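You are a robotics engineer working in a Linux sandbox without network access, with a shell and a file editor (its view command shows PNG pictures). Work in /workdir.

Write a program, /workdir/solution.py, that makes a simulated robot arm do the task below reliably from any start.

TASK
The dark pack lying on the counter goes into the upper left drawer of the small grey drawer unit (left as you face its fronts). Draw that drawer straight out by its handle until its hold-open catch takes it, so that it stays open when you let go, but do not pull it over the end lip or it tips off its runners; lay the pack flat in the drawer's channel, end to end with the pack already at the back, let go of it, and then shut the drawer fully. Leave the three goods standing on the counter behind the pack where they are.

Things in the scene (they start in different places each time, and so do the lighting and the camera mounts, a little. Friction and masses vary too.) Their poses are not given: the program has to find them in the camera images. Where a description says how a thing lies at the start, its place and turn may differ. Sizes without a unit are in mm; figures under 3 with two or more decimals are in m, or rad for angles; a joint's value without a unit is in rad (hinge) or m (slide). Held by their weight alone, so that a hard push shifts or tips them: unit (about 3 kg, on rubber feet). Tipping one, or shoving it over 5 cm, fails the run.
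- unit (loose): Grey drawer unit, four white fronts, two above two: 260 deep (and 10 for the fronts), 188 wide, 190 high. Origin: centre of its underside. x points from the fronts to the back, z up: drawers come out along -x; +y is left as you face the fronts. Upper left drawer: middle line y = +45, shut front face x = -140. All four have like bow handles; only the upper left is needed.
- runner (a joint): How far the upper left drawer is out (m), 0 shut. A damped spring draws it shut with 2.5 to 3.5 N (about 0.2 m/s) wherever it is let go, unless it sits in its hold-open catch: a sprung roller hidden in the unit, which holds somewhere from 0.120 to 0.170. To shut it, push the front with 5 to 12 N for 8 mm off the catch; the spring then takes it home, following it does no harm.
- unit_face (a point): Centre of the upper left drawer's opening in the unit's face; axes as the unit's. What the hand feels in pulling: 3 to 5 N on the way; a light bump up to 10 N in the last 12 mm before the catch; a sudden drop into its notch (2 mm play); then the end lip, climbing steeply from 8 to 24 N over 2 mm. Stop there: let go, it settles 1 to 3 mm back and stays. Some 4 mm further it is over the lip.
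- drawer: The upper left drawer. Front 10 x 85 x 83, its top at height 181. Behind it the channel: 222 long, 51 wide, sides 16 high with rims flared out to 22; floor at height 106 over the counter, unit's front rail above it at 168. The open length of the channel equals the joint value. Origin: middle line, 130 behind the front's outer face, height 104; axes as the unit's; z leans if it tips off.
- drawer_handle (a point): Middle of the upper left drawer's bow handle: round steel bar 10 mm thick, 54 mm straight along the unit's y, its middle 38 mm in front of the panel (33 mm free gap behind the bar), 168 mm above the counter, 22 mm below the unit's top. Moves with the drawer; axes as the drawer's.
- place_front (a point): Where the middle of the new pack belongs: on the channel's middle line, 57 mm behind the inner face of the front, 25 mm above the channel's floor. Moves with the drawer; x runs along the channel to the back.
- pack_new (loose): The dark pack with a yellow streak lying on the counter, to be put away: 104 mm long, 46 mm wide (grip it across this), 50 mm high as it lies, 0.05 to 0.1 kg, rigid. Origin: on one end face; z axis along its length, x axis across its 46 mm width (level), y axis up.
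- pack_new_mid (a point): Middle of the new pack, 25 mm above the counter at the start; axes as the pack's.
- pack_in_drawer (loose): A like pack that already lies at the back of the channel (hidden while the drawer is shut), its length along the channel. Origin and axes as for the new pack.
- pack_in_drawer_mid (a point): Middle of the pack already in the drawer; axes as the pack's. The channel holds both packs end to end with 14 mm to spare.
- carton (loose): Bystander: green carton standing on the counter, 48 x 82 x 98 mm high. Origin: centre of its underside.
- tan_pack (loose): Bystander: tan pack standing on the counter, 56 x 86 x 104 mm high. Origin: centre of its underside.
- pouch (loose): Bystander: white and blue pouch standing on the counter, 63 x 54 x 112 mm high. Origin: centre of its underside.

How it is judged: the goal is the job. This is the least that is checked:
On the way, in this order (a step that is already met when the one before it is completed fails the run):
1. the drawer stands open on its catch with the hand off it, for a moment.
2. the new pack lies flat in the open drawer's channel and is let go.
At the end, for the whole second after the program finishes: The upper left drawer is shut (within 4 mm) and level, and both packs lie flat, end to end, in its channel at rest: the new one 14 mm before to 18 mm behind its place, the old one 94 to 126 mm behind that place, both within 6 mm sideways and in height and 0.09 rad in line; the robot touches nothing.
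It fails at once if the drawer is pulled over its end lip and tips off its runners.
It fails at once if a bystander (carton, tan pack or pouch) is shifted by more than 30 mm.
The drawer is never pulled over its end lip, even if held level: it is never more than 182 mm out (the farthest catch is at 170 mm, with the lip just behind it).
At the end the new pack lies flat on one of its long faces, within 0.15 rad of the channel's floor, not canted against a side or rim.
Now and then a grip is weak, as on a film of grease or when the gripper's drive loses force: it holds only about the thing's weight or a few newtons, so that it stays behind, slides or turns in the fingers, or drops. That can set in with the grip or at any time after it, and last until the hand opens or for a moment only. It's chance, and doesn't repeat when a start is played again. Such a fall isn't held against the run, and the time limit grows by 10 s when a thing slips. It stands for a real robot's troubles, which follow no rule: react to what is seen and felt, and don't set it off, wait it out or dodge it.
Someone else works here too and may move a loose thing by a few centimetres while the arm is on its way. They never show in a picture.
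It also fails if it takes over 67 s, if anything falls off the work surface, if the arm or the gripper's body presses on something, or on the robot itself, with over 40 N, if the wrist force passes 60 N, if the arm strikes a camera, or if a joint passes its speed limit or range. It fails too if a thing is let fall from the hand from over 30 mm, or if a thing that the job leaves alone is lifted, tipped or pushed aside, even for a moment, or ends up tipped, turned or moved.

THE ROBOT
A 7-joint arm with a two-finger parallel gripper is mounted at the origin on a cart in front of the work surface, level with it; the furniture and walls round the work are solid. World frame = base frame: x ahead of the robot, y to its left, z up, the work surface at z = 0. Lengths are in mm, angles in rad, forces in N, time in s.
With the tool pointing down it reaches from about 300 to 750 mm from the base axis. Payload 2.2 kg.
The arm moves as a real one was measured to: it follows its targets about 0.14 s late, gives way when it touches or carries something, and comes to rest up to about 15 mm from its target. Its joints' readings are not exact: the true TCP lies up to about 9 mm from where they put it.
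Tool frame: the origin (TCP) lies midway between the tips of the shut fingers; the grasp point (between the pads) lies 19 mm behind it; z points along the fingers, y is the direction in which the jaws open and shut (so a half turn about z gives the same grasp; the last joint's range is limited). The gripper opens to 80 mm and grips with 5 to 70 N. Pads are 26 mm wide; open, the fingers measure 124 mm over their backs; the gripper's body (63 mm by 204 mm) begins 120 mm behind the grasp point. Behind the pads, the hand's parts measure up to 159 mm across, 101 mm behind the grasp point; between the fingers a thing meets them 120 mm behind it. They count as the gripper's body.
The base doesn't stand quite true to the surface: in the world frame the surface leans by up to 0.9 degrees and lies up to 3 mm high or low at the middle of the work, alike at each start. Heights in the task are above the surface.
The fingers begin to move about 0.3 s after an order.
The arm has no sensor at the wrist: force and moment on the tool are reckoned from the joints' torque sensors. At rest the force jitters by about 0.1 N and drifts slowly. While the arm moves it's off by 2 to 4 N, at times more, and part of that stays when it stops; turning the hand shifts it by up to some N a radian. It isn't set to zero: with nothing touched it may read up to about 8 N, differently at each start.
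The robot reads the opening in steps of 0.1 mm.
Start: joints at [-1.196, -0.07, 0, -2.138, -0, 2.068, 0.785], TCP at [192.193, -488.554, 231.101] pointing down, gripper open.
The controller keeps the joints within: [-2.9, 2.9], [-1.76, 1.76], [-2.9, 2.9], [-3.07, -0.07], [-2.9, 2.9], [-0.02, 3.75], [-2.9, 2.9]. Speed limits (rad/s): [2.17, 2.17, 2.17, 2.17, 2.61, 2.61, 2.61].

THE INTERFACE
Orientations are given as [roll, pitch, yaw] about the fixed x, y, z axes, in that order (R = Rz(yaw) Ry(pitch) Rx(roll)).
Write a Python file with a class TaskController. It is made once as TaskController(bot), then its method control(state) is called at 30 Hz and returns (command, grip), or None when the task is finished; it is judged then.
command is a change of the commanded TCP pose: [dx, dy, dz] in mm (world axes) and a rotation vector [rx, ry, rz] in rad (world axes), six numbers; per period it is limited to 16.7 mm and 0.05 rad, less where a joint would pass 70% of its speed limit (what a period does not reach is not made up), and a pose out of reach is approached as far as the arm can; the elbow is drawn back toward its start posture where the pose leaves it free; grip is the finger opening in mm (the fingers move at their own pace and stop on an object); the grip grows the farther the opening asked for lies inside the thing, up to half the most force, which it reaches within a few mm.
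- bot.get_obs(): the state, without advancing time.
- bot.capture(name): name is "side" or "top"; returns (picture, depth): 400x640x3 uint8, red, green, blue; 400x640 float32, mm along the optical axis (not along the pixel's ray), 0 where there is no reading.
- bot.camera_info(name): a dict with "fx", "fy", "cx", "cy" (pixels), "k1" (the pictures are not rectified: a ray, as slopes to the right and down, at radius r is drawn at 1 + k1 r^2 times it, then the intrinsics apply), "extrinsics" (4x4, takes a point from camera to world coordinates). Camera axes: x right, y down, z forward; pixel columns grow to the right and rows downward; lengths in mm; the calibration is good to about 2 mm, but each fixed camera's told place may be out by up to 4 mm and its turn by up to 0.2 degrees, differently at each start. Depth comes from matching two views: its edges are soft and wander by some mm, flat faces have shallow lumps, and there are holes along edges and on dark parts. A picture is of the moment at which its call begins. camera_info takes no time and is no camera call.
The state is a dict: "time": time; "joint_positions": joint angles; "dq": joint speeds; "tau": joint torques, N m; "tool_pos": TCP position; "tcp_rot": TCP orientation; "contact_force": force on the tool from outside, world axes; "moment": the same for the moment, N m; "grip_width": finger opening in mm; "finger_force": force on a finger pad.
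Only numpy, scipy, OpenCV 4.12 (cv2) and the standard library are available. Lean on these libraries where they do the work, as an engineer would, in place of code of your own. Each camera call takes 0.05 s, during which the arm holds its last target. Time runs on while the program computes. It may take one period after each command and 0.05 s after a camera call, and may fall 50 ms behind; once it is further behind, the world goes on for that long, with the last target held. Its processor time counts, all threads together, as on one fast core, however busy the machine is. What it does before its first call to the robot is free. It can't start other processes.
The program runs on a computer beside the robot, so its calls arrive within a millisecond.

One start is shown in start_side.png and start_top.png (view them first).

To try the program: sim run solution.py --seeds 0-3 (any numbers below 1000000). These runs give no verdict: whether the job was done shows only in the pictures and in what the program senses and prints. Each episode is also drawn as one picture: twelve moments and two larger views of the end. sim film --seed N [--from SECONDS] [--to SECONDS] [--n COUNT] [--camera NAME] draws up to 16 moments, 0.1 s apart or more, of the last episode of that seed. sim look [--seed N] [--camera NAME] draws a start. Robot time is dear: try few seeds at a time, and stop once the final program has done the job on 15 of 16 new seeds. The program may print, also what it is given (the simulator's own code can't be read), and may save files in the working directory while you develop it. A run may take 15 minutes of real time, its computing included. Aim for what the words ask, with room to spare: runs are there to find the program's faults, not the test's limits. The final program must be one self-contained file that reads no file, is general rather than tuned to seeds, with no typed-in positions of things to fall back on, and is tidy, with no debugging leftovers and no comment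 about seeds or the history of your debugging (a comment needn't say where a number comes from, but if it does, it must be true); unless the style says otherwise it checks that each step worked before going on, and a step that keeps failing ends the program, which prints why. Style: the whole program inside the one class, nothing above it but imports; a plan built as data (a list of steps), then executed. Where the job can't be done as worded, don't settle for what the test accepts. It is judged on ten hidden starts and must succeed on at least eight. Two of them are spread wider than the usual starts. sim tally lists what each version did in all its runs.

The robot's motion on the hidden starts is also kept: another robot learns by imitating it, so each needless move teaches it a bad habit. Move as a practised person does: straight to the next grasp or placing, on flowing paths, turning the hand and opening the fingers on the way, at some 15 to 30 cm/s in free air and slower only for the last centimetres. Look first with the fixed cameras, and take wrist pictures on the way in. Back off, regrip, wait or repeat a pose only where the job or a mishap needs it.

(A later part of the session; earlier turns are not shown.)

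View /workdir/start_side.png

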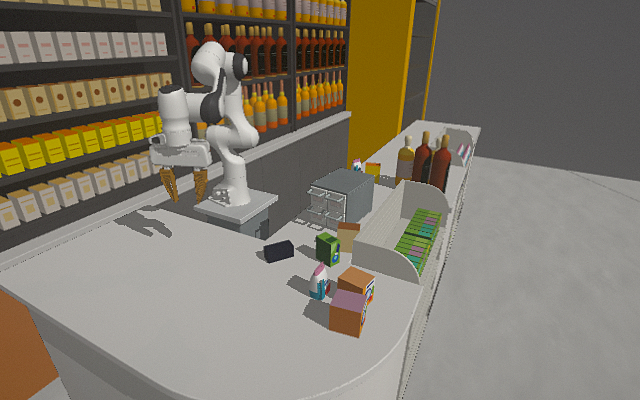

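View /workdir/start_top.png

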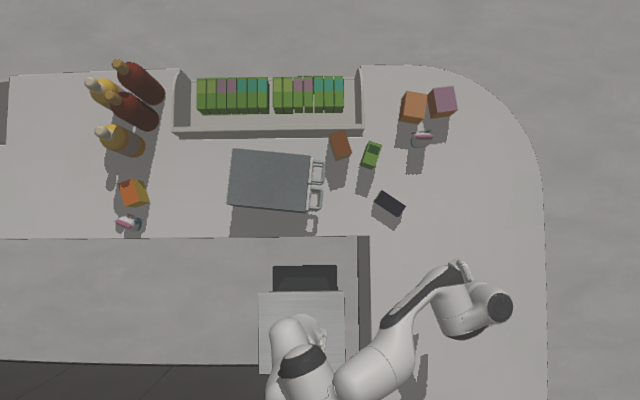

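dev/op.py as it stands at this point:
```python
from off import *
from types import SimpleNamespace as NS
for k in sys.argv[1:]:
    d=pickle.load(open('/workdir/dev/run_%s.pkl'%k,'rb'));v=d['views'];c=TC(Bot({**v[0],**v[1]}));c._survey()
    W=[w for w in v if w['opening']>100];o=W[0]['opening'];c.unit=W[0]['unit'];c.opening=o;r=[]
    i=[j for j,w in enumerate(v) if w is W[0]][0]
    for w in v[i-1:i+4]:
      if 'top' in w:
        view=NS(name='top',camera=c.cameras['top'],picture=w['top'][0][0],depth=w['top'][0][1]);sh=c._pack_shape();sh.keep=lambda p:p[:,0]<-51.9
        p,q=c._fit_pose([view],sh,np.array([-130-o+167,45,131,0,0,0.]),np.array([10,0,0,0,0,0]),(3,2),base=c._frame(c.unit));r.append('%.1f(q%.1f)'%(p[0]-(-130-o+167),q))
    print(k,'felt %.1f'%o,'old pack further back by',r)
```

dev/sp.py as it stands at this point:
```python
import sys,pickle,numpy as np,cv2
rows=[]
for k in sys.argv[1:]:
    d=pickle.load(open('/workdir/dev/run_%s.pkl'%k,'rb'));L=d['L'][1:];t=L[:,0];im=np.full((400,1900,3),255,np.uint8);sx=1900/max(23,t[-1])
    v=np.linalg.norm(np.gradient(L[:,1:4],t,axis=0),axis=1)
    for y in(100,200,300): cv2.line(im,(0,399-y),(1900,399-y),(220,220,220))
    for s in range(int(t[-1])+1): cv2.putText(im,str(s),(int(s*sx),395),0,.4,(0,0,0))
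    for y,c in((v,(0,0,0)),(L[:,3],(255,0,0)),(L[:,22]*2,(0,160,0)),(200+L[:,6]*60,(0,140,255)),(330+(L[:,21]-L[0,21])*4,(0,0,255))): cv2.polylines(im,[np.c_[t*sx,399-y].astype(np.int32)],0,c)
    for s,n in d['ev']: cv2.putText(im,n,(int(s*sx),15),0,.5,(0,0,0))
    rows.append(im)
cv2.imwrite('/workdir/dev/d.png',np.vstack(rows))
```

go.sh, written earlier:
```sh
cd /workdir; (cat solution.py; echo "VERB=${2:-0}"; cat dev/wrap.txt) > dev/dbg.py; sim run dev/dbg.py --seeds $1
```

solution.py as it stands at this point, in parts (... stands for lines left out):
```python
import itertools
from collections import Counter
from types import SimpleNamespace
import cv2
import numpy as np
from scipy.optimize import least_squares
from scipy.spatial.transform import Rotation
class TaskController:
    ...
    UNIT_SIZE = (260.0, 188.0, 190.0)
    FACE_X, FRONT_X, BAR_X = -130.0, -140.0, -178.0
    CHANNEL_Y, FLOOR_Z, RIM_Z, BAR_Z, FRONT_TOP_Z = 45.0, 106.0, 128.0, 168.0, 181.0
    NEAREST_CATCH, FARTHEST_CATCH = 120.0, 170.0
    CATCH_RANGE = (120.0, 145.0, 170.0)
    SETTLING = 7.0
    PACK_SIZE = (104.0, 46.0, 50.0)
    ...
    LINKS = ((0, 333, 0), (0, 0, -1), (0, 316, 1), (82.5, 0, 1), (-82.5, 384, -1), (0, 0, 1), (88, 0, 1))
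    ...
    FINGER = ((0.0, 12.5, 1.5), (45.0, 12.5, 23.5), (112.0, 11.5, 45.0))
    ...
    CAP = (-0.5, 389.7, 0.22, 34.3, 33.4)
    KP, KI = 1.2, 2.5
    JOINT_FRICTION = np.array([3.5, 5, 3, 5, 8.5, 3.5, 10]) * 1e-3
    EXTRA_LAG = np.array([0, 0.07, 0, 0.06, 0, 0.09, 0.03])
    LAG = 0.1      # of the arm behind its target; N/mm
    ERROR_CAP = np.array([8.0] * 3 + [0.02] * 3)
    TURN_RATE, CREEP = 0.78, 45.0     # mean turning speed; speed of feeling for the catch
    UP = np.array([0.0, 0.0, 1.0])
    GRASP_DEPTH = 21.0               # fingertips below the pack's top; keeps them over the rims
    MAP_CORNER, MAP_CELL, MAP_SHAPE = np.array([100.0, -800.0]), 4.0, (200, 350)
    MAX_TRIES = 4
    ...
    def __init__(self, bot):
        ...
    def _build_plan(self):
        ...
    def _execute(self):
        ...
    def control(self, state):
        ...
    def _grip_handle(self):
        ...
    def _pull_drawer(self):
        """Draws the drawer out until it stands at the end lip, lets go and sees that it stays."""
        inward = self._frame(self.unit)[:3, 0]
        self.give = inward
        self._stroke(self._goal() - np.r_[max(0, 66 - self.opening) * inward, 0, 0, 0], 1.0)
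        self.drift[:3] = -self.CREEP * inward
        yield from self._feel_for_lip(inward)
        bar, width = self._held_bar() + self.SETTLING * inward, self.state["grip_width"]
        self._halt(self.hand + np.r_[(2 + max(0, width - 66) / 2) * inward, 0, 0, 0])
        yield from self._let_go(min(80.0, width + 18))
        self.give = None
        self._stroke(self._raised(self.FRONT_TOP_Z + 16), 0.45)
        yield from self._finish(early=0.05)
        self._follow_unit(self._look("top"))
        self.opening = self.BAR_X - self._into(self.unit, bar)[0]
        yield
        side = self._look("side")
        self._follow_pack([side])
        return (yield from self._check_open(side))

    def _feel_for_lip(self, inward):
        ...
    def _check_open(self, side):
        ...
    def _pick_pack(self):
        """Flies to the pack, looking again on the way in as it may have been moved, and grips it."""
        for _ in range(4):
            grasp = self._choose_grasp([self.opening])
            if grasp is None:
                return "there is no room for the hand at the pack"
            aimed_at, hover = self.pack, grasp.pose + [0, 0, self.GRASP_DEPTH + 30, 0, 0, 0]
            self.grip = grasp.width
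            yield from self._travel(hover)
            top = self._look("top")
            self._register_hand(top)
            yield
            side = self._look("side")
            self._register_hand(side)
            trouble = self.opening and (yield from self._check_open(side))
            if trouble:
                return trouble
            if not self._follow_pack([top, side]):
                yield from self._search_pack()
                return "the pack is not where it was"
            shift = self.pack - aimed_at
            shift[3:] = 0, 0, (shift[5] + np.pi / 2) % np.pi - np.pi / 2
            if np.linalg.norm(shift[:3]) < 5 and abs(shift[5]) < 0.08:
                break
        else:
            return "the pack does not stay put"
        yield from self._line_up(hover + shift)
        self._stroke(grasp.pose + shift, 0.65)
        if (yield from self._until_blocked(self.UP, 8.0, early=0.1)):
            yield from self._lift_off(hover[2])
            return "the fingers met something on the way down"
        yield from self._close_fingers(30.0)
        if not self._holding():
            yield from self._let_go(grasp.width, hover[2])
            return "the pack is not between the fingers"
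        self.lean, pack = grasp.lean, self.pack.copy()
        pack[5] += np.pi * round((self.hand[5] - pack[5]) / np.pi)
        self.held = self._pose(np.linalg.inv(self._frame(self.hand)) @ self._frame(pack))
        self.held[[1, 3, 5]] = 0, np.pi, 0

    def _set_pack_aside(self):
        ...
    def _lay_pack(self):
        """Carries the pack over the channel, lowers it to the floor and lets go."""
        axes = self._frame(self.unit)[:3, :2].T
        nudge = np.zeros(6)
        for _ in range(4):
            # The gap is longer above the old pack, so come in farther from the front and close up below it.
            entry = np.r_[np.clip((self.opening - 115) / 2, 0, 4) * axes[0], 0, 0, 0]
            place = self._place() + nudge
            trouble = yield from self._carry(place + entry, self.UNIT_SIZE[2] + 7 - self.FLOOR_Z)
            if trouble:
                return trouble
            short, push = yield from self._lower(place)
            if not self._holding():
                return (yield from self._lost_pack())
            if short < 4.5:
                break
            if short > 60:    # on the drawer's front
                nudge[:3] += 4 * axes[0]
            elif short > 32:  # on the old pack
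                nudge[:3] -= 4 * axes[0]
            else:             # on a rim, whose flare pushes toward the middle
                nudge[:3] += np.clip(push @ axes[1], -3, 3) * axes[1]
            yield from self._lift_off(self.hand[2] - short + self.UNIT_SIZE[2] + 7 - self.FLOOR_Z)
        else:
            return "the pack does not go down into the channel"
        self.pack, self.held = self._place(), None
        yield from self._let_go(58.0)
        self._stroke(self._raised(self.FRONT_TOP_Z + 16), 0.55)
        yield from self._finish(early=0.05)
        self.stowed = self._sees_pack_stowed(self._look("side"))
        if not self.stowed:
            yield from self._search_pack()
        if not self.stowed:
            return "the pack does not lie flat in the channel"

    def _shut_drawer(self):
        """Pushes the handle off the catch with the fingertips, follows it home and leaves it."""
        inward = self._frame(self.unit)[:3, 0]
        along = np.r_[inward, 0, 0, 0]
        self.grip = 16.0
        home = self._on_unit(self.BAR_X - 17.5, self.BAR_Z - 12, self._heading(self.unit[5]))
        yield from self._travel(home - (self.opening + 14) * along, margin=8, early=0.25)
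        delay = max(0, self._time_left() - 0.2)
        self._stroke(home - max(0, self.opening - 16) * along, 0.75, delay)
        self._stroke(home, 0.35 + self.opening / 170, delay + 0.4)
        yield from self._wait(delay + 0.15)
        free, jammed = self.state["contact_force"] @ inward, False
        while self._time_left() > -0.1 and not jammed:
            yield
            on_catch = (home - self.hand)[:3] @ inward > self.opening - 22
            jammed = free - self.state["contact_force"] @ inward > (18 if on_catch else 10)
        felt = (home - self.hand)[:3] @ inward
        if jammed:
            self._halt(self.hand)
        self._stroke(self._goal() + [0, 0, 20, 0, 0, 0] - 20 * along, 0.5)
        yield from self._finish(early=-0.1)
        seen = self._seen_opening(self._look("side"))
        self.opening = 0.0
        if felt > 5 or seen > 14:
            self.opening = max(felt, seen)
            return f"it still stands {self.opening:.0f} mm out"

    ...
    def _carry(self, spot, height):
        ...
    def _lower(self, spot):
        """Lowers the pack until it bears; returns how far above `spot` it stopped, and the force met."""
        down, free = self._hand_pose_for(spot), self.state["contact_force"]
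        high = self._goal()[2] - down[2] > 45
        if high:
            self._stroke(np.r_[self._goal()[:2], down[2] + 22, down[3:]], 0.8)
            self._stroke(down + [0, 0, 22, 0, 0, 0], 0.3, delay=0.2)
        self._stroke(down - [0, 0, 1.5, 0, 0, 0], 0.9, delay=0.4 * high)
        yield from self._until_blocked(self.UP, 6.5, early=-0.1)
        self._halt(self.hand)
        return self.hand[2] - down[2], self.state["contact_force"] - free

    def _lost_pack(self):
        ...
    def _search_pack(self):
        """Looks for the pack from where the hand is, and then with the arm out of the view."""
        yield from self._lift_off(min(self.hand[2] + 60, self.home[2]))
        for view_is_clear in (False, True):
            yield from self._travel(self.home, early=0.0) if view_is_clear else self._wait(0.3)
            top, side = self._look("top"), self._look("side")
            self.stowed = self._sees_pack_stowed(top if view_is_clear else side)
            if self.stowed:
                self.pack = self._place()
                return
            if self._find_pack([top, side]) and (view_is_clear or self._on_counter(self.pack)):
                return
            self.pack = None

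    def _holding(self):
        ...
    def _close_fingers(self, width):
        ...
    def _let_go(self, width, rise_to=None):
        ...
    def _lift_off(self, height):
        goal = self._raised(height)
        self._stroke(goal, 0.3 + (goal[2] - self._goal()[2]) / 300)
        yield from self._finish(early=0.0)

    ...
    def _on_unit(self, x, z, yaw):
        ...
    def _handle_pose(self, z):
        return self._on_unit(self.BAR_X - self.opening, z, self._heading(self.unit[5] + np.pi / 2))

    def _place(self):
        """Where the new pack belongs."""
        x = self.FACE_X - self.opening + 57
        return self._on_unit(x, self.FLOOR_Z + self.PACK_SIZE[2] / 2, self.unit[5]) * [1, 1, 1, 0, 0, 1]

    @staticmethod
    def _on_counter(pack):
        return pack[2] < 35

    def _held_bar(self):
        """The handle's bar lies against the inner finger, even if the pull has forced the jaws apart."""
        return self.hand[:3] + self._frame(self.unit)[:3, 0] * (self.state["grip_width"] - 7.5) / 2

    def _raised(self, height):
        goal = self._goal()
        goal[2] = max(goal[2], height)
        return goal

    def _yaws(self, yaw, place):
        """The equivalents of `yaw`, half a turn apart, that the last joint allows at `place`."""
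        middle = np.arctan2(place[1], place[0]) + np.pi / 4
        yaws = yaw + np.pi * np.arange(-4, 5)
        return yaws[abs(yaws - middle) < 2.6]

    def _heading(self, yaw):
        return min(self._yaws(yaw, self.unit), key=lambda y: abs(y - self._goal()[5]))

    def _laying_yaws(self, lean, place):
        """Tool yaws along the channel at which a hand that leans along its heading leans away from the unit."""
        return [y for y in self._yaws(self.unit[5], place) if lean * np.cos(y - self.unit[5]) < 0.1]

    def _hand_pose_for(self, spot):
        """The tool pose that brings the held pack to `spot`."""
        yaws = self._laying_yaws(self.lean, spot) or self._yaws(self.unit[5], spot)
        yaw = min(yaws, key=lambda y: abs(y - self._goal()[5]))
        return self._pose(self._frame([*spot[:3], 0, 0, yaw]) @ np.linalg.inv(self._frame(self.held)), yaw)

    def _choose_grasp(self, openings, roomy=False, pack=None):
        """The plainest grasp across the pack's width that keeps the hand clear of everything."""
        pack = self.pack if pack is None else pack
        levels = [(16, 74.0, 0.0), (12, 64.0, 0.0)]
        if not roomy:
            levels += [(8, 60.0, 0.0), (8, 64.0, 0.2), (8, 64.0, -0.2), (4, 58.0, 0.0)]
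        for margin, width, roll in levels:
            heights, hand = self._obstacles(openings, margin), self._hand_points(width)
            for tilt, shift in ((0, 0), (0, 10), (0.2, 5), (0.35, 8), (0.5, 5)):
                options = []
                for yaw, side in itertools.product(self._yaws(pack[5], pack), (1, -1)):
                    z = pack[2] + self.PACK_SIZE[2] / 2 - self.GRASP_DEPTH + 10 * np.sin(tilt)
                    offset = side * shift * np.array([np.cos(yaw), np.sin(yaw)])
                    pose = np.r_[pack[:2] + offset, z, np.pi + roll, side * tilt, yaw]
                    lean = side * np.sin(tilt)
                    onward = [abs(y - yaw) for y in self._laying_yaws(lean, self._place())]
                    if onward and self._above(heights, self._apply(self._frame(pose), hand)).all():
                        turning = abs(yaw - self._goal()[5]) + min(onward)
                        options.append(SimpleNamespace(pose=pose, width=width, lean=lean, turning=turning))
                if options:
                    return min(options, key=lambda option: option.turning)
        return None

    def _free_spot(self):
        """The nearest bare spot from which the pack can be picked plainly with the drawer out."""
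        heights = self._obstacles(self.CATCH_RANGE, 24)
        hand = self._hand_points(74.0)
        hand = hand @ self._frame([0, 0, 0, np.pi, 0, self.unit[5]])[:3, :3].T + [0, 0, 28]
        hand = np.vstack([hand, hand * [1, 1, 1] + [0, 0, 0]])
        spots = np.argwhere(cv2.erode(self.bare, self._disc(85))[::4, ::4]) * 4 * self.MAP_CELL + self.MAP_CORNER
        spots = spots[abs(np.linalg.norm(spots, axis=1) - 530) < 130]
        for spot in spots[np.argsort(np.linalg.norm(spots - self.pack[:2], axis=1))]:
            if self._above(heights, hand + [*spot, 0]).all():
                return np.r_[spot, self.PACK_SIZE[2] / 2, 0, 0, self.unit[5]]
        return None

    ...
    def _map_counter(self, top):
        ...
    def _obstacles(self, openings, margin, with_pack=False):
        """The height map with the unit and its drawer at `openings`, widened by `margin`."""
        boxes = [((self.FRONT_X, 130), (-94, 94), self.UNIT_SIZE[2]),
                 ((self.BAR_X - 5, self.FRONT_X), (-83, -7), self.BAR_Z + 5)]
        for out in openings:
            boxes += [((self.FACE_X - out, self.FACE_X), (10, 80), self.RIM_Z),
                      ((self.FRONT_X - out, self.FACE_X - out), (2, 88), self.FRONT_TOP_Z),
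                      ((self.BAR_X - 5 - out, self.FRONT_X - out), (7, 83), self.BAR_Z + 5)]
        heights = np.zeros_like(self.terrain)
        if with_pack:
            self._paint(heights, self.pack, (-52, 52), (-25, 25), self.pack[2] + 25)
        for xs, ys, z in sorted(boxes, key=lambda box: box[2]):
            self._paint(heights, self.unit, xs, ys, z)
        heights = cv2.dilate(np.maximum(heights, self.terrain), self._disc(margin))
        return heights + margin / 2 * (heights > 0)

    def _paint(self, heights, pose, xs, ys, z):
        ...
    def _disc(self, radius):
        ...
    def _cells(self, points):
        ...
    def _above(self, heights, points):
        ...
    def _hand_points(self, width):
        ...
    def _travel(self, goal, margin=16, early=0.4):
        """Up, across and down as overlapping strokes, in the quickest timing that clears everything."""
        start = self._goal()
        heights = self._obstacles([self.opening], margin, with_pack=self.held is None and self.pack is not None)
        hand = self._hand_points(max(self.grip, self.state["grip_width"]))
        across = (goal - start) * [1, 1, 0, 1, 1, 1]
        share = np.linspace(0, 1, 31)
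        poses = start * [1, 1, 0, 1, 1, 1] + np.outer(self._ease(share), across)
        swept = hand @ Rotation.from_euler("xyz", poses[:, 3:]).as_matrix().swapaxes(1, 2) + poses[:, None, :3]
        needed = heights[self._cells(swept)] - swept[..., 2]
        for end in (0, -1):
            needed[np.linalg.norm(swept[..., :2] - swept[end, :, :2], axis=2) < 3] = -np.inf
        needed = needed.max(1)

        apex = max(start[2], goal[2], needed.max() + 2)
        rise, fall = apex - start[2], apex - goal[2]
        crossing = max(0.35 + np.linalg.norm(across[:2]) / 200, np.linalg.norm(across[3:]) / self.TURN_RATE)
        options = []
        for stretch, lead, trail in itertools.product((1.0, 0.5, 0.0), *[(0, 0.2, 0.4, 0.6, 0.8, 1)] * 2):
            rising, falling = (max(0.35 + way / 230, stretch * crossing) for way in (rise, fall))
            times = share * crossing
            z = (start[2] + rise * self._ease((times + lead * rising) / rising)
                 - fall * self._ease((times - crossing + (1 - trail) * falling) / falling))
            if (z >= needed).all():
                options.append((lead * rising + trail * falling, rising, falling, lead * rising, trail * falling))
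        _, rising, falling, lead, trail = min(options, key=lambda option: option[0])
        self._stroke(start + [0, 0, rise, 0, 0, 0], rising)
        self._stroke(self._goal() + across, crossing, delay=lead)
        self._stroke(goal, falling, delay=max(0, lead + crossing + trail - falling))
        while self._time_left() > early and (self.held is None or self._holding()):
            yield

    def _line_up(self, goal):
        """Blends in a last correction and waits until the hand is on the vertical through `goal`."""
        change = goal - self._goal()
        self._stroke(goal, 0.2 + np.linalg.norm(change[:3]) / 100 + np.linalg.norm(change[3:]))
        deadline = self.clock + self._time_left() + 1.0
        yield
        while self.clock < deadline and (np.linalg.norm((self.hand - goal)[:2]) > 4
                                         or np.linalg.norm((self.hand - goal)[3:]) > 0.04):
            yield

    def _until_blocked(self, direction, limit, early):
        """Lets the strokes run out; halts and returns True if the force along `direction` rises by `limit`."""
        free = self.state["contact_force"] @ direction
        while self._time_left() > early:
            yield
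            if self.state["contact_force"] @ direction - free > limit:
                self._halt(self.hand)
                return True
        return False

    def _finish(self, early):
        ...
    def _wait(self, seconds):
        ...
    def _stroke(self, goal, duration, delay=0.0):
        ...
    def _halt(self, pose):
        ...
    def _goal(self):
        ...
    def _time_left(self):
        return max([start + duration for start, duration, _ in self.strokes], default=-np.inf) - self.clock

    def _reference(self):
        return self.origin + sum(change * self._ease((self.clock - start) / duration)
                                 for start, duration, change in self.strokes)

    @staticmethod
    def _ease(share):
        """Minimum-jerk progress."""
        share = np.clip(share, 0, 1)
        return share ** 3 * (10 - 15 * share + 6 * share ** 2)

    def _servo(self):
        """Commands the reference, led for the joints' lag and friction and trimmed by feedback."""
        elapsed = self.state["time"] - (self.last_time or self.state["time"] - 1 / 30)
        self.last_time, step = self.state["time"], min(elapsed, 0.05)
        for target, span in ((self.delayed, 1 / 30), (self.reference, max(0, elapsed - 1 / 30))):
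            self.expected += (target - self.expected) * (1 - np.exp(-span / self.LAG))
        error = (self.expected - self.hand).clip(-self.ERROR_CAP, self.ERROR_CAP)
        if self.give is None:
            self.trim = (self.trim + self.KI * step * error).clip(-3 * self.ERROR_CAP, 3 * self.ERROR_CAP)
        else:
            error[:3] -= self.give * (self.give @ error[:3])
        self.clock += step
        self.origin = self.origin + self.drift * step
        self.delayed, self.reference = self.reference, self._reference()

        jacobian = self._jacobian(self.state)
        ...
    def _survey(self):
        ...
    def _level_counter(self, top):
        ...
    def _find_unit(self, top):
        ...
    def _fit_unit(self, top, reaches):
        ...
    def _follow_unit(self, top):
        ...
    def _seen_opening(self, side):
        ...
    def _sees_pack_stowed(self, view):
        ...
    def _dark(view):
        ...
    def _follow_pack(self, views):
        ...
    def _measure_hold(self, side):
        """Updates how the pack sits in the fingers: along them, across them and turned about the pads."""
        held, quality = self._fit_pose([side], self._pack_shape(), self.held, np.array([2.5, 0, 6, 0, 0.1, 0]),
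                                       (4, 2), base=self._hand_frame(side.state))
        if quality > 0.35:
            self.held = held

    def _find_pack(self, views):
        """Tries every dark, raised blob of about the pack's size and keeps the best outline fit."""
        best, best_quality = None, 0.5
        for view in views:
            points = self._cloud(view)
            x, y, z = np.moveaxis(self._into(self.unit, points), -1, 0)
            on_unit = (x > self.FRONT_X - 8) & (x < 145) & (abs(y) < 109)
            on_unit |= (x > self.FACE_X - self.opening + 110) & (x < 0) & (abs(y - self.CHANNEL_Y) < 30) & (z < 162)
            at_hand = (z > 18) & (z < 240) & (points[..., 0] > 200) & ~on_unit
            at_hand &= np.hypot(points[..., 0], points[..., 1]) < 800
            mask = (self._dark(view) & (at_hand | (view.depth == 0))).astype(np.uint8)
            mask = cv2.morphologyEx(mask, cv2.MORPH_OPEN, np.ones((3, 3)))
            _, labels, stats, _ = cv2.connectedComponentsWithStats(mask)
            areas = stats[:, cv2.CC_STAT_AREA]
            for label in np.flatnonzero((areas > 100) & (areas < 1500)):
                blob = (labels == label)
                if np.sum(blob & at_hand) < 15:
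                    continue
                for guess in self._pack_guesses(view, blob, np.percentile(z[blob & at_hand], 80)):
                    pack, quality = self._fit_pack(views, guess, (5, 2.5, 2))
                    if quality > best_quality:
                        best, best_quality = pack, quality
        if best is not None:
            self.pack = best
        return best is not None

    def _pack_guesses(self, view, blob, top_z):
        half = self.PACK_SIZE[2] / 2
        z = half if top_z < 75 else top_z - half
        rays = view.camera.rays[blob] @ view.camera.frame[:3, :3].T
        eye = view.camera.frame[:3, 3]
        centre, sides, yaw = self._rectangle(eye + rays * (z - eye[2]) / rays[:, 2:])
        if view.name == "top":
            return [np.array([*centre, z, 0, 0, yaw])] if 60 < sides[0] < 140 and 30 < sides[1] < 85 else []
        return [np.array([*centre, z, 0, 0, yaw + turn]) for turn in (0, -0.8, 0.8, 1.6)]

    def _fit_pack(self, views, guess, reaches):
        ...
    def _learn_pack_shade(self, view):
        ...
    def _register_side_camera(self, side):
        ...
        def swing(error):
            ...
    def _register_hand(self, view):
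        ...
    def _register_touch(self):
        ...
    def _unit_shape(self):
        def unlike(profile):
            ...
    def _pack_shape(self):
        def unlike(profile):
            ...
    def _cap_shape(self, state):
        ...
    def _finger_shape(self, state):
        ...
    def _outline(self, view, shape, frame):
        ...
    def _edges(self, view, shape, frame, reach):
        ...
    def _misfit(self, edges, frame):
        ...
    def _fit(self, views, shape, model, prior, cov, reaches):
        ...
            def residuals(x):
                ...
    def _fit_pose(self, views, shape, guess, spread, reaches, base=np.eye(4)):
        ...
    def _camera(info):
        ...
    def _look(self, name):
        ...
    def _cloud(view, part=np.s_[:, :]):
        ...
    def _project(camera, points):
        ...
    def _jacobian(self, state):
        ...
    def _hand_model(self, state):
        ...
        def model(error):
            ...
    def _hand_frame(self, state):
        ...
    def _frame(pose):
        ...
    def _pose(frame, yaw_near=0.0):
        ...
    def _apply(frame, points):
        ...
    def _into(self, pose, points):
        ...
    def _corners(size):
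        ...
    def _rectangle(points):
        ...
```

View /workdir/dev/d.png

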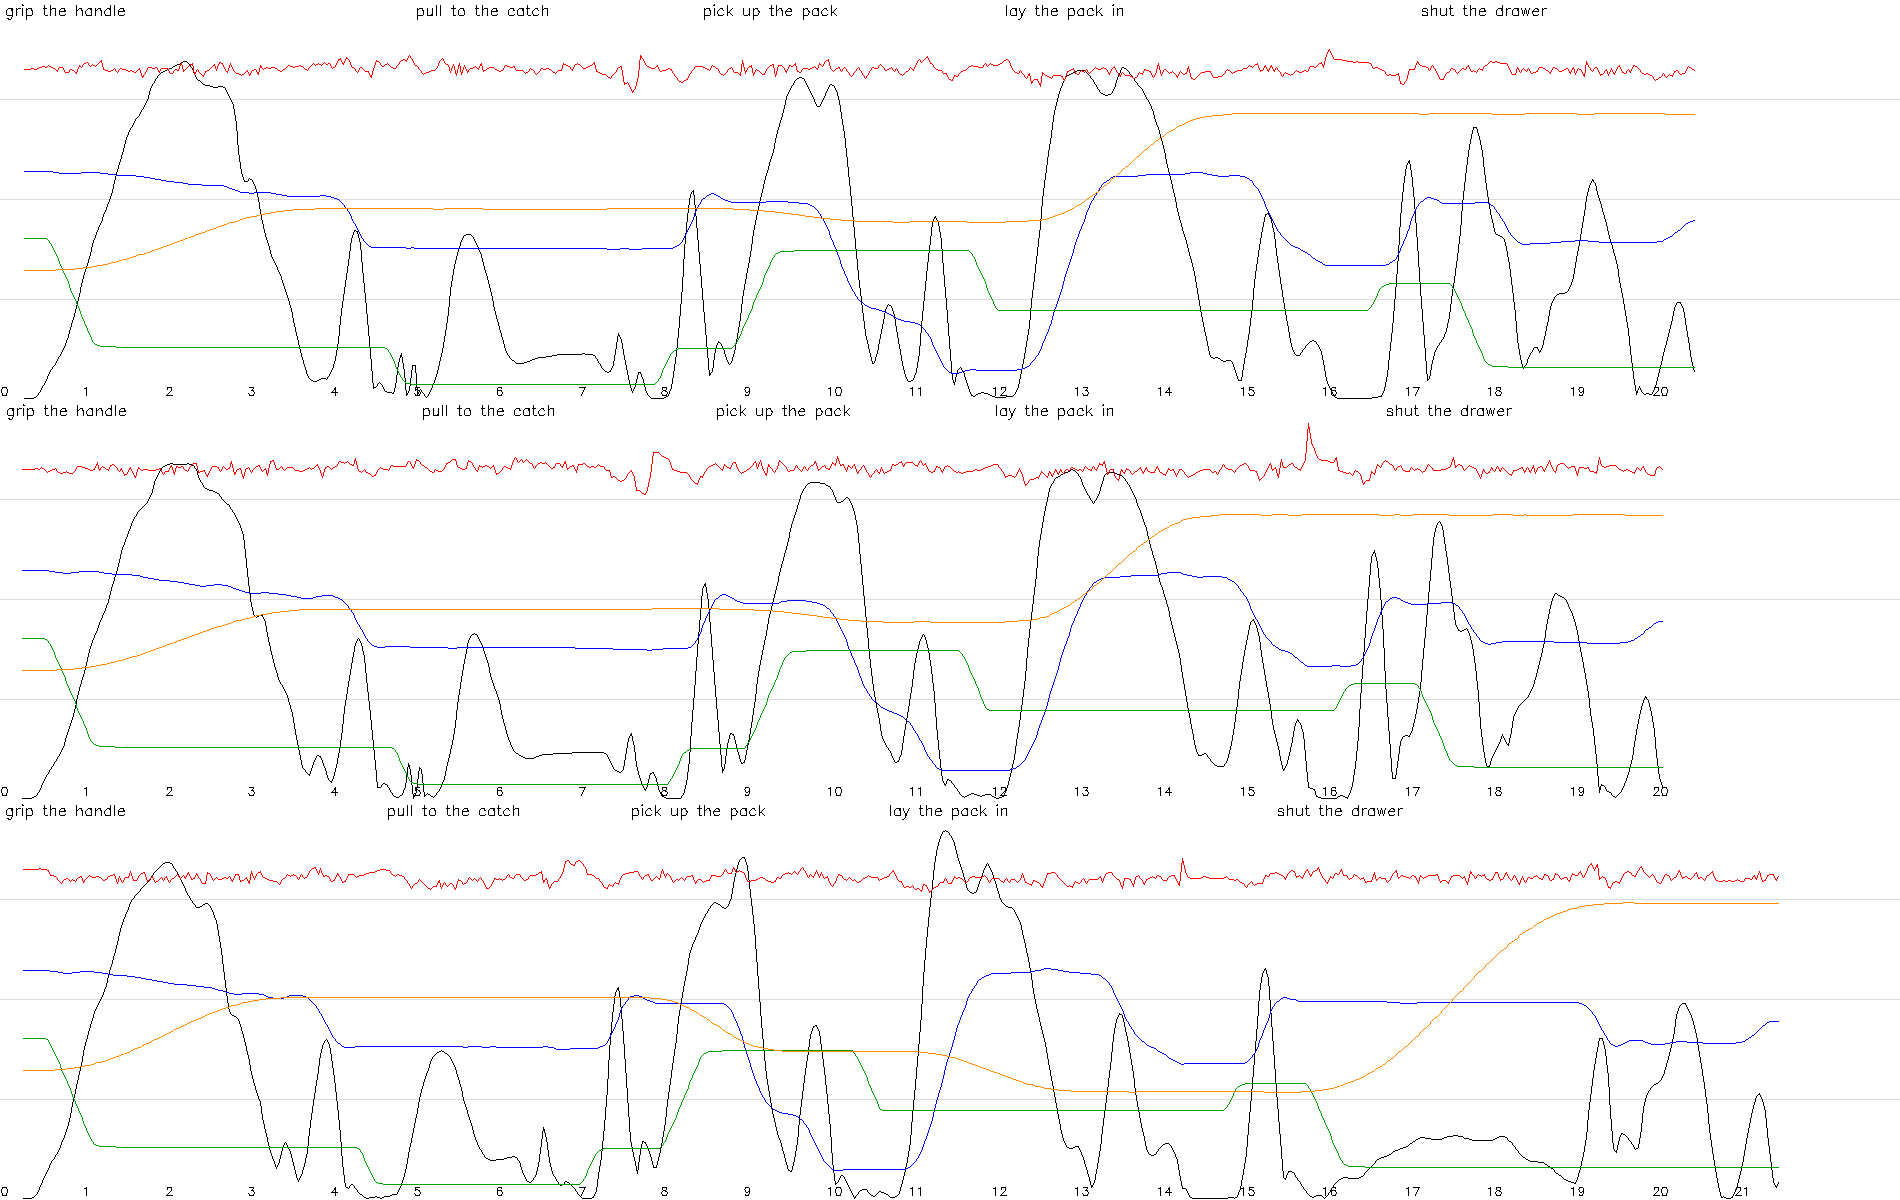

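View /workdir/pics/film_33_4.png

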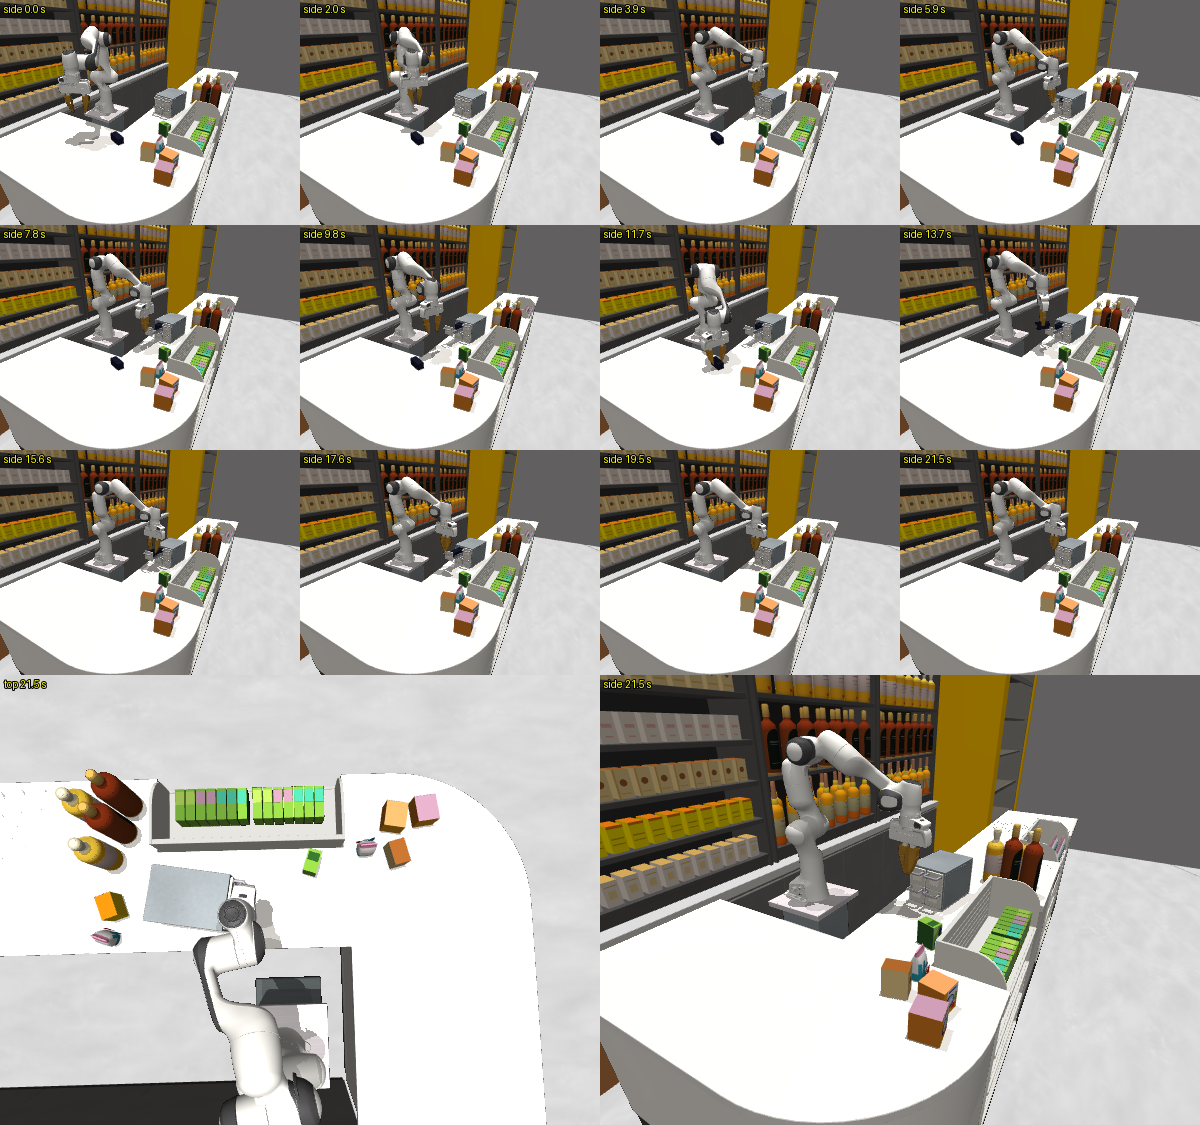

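```bash
cd /workdir; python3 - <<'E'
s=open('solution.py').read()
def rep(a,b):
    global s
    assert s.count(a)==1,a
    s=s.replace(a,b)
def between(a,b,new):
    global s
    i=s.index(a);j=s.index(b,i);s=s[:i]+new+s[j:]
between("    def _yaws(","    def _hand_pose_for(",'''    @staticmethod
    def _yaws(yaw, *places):
        """The equivalents of `yaw`, half a turn apart, that the last joint allows at all `places`."""
        yaws = yaw + np.pi * np.arange(-4, 5)
        for place in places:
            yaws = yaws[abs(yaws - np.arctan2(place[1], place[0]) - np.pi / 4) < 2.72]
        return yaws

    def _nearest_yaw(self, yaws):
        return min(yaws, key=lambda yaw: abs(yaw - self._goal()[5]))

    def _channel_yaws(self, lean=0.0):
        """Tool yaws along the channel at which a hand that leans along its heading leans off the unit."""
        yaws = self._yaws(self.unit[5], self._on_unit(self.BAR_X, 0, 0))
        return [yaw for yaw in yaws if lean * np.cos(yaw - self.unit[5]) < 0.1]

''')
rep('''        yaws = self._laying_yaws(self.lean, spot) or self._yaws(self.unit[5], spot)
        yaw = min(yaws, key=lambda y: abs(y - self._goal()[5]))
''','''        yaw = self._nearest_yaw(self._channel_yaws(self.lean))
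''')
rep("self._laying_yaws(lean, self._place())","self._channel_yaws(lean)")
rep("self._heading(self.unit[5]))","self._nearest_yaw(self._channel_yaws()))")
rep("return self._on_unit(self.BAR_X - self.opening, z, self._heading(self.unit[5] + np.pi / 2))","yaw = self._nearest_yaw(self._yaws(self.unit[5] + np.pi / 2, self.unit))\n        return self._on_unit(self.BAR_X - self.opening, z, yaw)")
rep("heights + margin / 2 * (heights > 0)","heights + margin / 2")
rep("np.linalg.norm(across[:2]) / 200","np.linalg.norm(across[:2]) / 190")
rep("0.35 + way / 230","0.4 + way / 210")
rep('''0.45)
        yield from self._finish(early=0.05)''','''0.6)
        yield from self._finish(early=0.25)''')
rep('''0.55)
        yield from self._finish(early=0.05)''','''0.65)
        yield from self._finish(early=0.18)''')
between("        deadline = self.clock + self._time_left() + 1.0","    def _until_blocked",'''        yield from self._finish(early=0.17)
        deadline = self.clock + 1.0
        while self.clock < deadline and np.linalg.norm((self.hand - self.expected) * [1, 1, 0, 100, 100, 100]) > 4:
            yield

''')
rep('''        self._halt(self.hand)
        self.held, self.pack = None, None
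''','''        self._halt(self.reference)
        self.held, self.pack, self.grip = None, None, 58.0
''')
rep("min(self.hand[2] + 60, self.home[2])","min(self.hand[2] + 60, self.FRONT_TOP_Z + 16)")
rep("0.3 + (goal[2] - self._goal()[2]) / 300","0.35 + (goal[2] - self._goal()[2]) / 250")
rep("yield from self._travel(self.home, early=0.0) if view_is_clear else self._wait(0.3)","yield from (self._travel(self.home, early=0.0) if view_is_clear else self._wait(0.3))")
between("        held, quality = self._fit_pose([side]","    def _pack_guesses" if s.index("    def _pack_guesses")<s.index("    def _find_pack") else "    def _find_pack",'''        spread, hand, best = np.array([2.5, 0, 6, 0, 0.1, 0]), self._hand_frame(side.state), 0.3
        for guess in [self.held + [0, 0, slide, 0, turn, 0] for slide in (0, 11) for turn in (0, -0.35, 0.35)]:
            held, quality = self._fit_pose([side], self._pack_shape(), guess, spread, (4, 2), base=hand)
            if quality > best:
                self.held, best = held, quality + 0.08
            if quality > 0.5:
                break

''')
rep('''        self.lean, pack = grasp.lean''','''        if self.state["finger_force"] < 12:
            yield from self._let_go(grasp.width)
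            yield from self._close_fingers(30.0)
        self.lean, pack = grasp.lean''')
rep('''        hand = np.vstack([hand, hand * [1, 1, 1] + [0, 0, 0]])
''','')
rep(", roomy=False, pack=None):",", roomy=False):")
rep("pack = self.pack if pack is None else pack","pack = self.pack")
open('solution.py','w').write(s)
E
cat >> dev/go.sh <<'E'
E
cat > dev/post.sh <<'E'
cd /workdir/dev; ls -t run_* | head -$1 | sed 's/[^0-9]//g' | xargs > last; python3 op.py $(cat last)
E
bash dev/go.sh 9-10 0; bash dev/go.sh 13-14; bash dev/go.sh 17; bash dev/post.sh 5; cd dev; python3 sp.py 403622 414680 387422
```

View /workdir/dev/d.png

```text
seed 9: ran (20.12 s, 0.08 s of it while the program computed)
  peaks (forces smoothed over 0.04 s; joint_speed as a share of its limit): {'wrist_N': 9.84, 'joint_speed': 0.49}; upsets: ['pack_new was moved 22 mm at 7.1 s']
  printed:
    0.00 seen -4.8 had 0.0
    0.00 plan 5 387422 [531.52 158.02   1.66] [ 482.48 -277.49   25.      0.      0.      0.58]
    4.52 touch 1.9 [-0.86  1.45 -0.63] [ 2.52  2.56  2.12 -3.1   5.72 -3.03 -0.43  5.49  3.09 -0.49]
    8.07 pack True 1.0 [-18.98 -10.33   0.     0.     0.    -0.01]
    8.07 seen 158.6 had 154.7
    9.13 seen 158.3 had 154.7
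    9.13 pack True 0.98 [-0.21 -0.22  0.    0.    0.    0.01]
    12.67 hold 0.53 [-0.01  4.21  0.  ] [ 0.35  3.55 -0.  ]
    14.32 short -0.2 [-1.12  1.05  1.26] off [ 0.27  1.38 -0.19]
    15.22 stow 78 [22.18 26.21 28.45 30.74]
    18.77 seen 2.3 had 154.7
    Done: the pack is in the drawer and the drawer is shut.
seed 10: ran (24.0 s, 0.13 s of it while the program computed)
  peaks (forces smoothed over 0.04 s; joint_speed as a share of its limit): {'wrist_N': 14.43, 'joint_speed': 0.45}
  printed:
    0.05 seen -3.3 had 0.0
    0.05 plan 7 403622 [537.02  95.94   1.43] [ 450.56 -168.99   25.      0.      0.      2.42]
    2.38 pack True 0.97 [-0.42  0.44  0.    0.    0.    0.01]
    Trying again to set the pack aside: there is no free place on the counter.
    3.90 plan 2 403622 [537.02  95.94   1.43] [ 450.15 -168.55   25.      0.      0.      2.43]
    5.82 hold 0.63 [-1.54 10.03  0.5 ] [-1.11  8.4   0.48]
    6.27 short 83.9 [-4.53  0.33 19.9 ] off [ 3.53  2.92 83.93]
    6.75 hold 0.67 [-1.11  8.4   0.48] [-1.96  8.11  0.5 ]
    7.23 short 85.0 [-0.64 -2.23 11.16] off [-0.58  2.19 84.98]
    7.72 hold 0.69 [-1.96  8.11  0.5 ] [-1.97  9.11  0.52]
    8.23 short 84.4 [-8.12 -5.25 30.11] off [-0.13  1.93 84.34]
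    8.72 hold 0.64 [-1.97  9.11  0.52] [-1.59  9.    0.52]
    9.23 short 84.7 [-5.75 -3.24 23.97] off [-0.65  1.73 84.64]
    Trying again to lay the pack in: the pack does not go down into the channel.
    9.63 plan 2 403622 [537.02  95.94   1.43] [ 450.15 -168.55   25.      0.      0.      2.43]
    9.92 hold 0.69 [-1.59  9.    0.52] [-1.63  9.49  0.52]
    10.47 short 84.2 [-2.12 -1.87 17.22] off [ 0.72  0.93 84.22]
    10.95 hold 0.67 [-1.63  9.49  0.52] [-1.43  9.9   0.52]
    11.43 short 84.1 [-6.84 -4.96 29.07] off [-0.17  2.29 84.04]
    11.92 hold 0.69 [-1.43  9.9   0.52] [-1.52  9.57  0.51]
    12.43 short 84.3 [-7.16 -3.99 29.02] off [-0.35  1.8  84.3 ]
    12.92 hold 0.69 [-1.52  9.57  0.51] [-1.83 10.3   0.52]
    13.43 short 84.4 [-3.79 -4.95 16.53] off [-0.59  2.   84.32]
    Trying again to lay the pack in: the pack does not go down into the channel.
    13.83 plan 2 403622 [537.02  95.94   1.43] [ 450.15 -168.55   25.      0.      0.      2.43]
    14.12 hold 0.69 [-1.83 10.3   0.52] [-2.03 10.29  0.52]
    14.67 short 84.0 [-1.11 -3.42 17.14] off [-0.62  1.03 84.03]
    15.15 hold 0.72 [-2.03 10.29  0.52] [-1.88 10.71  0.51]
    15.70 short 83.6 [-1.28  0.38 11.61] off [ 0.92  0.89 83.63]
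    16.18 hold 0.61 [-1.88 10.71  0.51] [-1.61  9.94  0.52]
    16.67 short 84.3 [-9.96 -5.48 29.68] off [-1.2   2.39 84.22]
    17.32 hold 0.64 [-1.61  9.94  0.52] [-0.95  9.7   0.52]
    17.87 short 84.5 [-1.17 -0.17 12.35] off [ 0.5   0.92 84.49]
    Trying again to lay the pack in: the pack does not go down into the channel.
    18.27 plan 2 403622 [537.02  95.94   1.43] [ 450.15 -168.55   25.      0.      0.      2.43]
    18.55 hold 0.69 [-0.95  9.7   0.52] [-0.39  8.9   0.51]
    19.10 short 84.8 [-0.03 -1.16 13.81] off [-0.5   1.1  84.77]
    19.58 hold 0.69 [-0.39  8.9   0.51] [-0.75  9.53  0.51]
    20.10 short 84.5 [-5.29 -3.77 28.87] off [-0.52  2.46 84.43]
    20.58 hold 0.64 [-0.75  9.53  0.51] [-0.38  9.29  0.52]
    21.10 short 84.5 [-6.68 -4.63 29.89] off [-1.55  2.68 84.43]
    21.75 hold 0.64 [-0.38  9.29  0.52] [-0.38 10.    0.53]
    22.30 short 84.0 [-2.93  0.01 14.58] off [-0.58  1.34 84.02]
    Stopped: could not lay the pack in: the pack does not go down into the channel.
seed 9 drawn, picture: /workdir/pics/film_35_9.png
seed 10 drawn, picture: /workdir/pics/film_35_10.png
2 run
seed 13: ran (21.03 s, 0.2 s of it while the program computed)
  peaks (forces smoothed over 0.04 s; joint_speed as a share of its limit): {'wrist_N': 9.27, 'joint_speed': 0.63}; upsets: ['pack_new was moved 32 mm at 2.1 s']
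  printed:
    0.05 seen -3.6 had 0.0
    0.05 plan 5 414680 [587.55 145.28   1.47] [ 567.57 -260.11   25.      0.      0.      1.25]
    4.62 touch -0.7 [ 0.21 -0.57  0.19] [ 1.88 -3.46  1.6  -3.65  4.84 -3.49 -0.47  3.37  1.58  2.08]
    7.37 pack True 0.4 [-17.92 -27.39   0.     0.     0.    -0.  ]
    7.37 seen 126.0 had 122.8
    8.83 seen 125.2 had 122.8
    8.83 pack True 1.0 [-0.23  0.19  0.    0.    0.    0.  ]
    12.23 hold 0.63 [-0.24  4.79  0.  ] [-1.13  3.02 -0.01]
    13.28 short 15.8 [ 1.06 -0.42 10.25] off [ 2.21  1.41 15.77]
    14.03 hold 0.68 [-1.13  3.02 -0.01] [-1.81  2.06 -0.01]
    15.38 short 1.6 [-1.54  1.08  7.21] off [0.04 1.37 1.56]
    16.28 stow 80 [14.72 26.03 28.86 32.78]
    19.63 seen 0.7 had 122.8
    Done: the pack is in the drawer and the drawer is shut.
seed 14: ran (26.71 s, 0.14 s of it while the program computed)
  peaks (forces smoothed over 0.04 s; joint_speed as a share of its limit): {'wrist_N': 8.92, 'joint_speed': 0.32}
  printed:
    0.00 seen -1.6 had 0.0
    0.00 plan 5 390847 [573.6 260.8   1.7] [ 524.45 -248.97   25.      0.      0.      0.33]
    5.16 touch 2.2 [-0.64  1.67 -0.5 ] [ 3.92  1.01  4.71 -2.62  1.73 -2.   -0.63 -1.81  3.33  0.12]
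    8.61 pack True 0.91 [ 0.03 -0.74  0.    0.    0.    0.  ]
    8.61 seen 155.9 had 151.4
    9.61 seen 155.7 had 151.4
    9.61 pack True 0.88 [-0.03 -0.01  0.    0.    0.    0.01]
    13.01 hold 0.54 [0.05 4.11 0.  ] [-0.06  2.72 -0.02]
    14.62 short 1.1 [ 1.08 -0.5   3.03] off [ 0.17 -0.16  1.08]
    15.53 stow 73 [26.62 29.94 34.04 38.52]
    16.04 stow 33 [23.48 29.66 35.3  36.05]
    19.89 stow 410 [22.43 26.73 28.5  30.48]
    25.36 seen 0.8 had 151.4
    Done: the pack is in the drawer and the drawer is shut.
seed 13 drawn, picture: /workdir/pics/film_37_13.png
seed 14 drawn, picture: /workdir/pics/film_37_14.png
2 run
seed 17: ran (20.02 s, 0.12 s of it while the program computed)
  peaks (forces smoothed over 0.04 s; joint_speed as a share of its limit): {'wrist_N': 10.09, 'joint_speed': 0.62}
  printed:
    0.05 seen 4.8 had 0.0
    0.05 plan 5 412605 [524.94 215.15   1.51] [ 425.85 -197.59   25.      0.      0.      1.41]
    4.76 touch 3.8 [-1.11  2.92 -0.88] [ 3.12  3.94  2.17 -1.25  3.55  0.22 -1.25 -3.26  3.14 -1.3 ]
    7.84 pack True 0.97 [-0.27  0.17  0.    0.    0.   -0.01]
    7.84 seen 133.0 had 133.0
    9.44 seen 133.0 had 133.0
    9.44 pack True 0.97 [ 0.24 -0.61  0.    0.    0.    0.  ]
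    12.97 hold 0.71 [-0.25  3.98 -0.  ] [-0.58  1.89 -0.01]
    14.39 short 1.2 [-0.02  0.35  7.58] off [0.18 1.71 1.2 ]
    15.29 stow 95 [15.87 26.84 28.58 31.17]
    18.68 seen 2.3 had 133.0
    Done: the pack is in the drawer and the drawer is shut.
seed 17 drawn, picture: /workdir/pics/film_38_17.png
1 run
412605 felt 133.0 old pack further back by ['-1.3(q1.0)', '-1.3(q1.0)', '-1.3(q1.0)']
390847 felt 151.4 old pack further back by ['3.8(q0.1)', '1.0(q1.0)', '0.7(q0.2)']
414680 felt 122.8 old pack further back by ['0.8(q0.9)', '0.9(q1.0)', '-0.4(q0.2)']
Traceback (most recent call last):
  File "/workdir/dev/op.py", line 5, in <module>
    W=[w for w in v if w['opening']>100];o=W[0]['opening'];c.unit=W[0]['unit'];c.opening=o;r=[]
                                           ~^^^
IndexError: list index out of range
```

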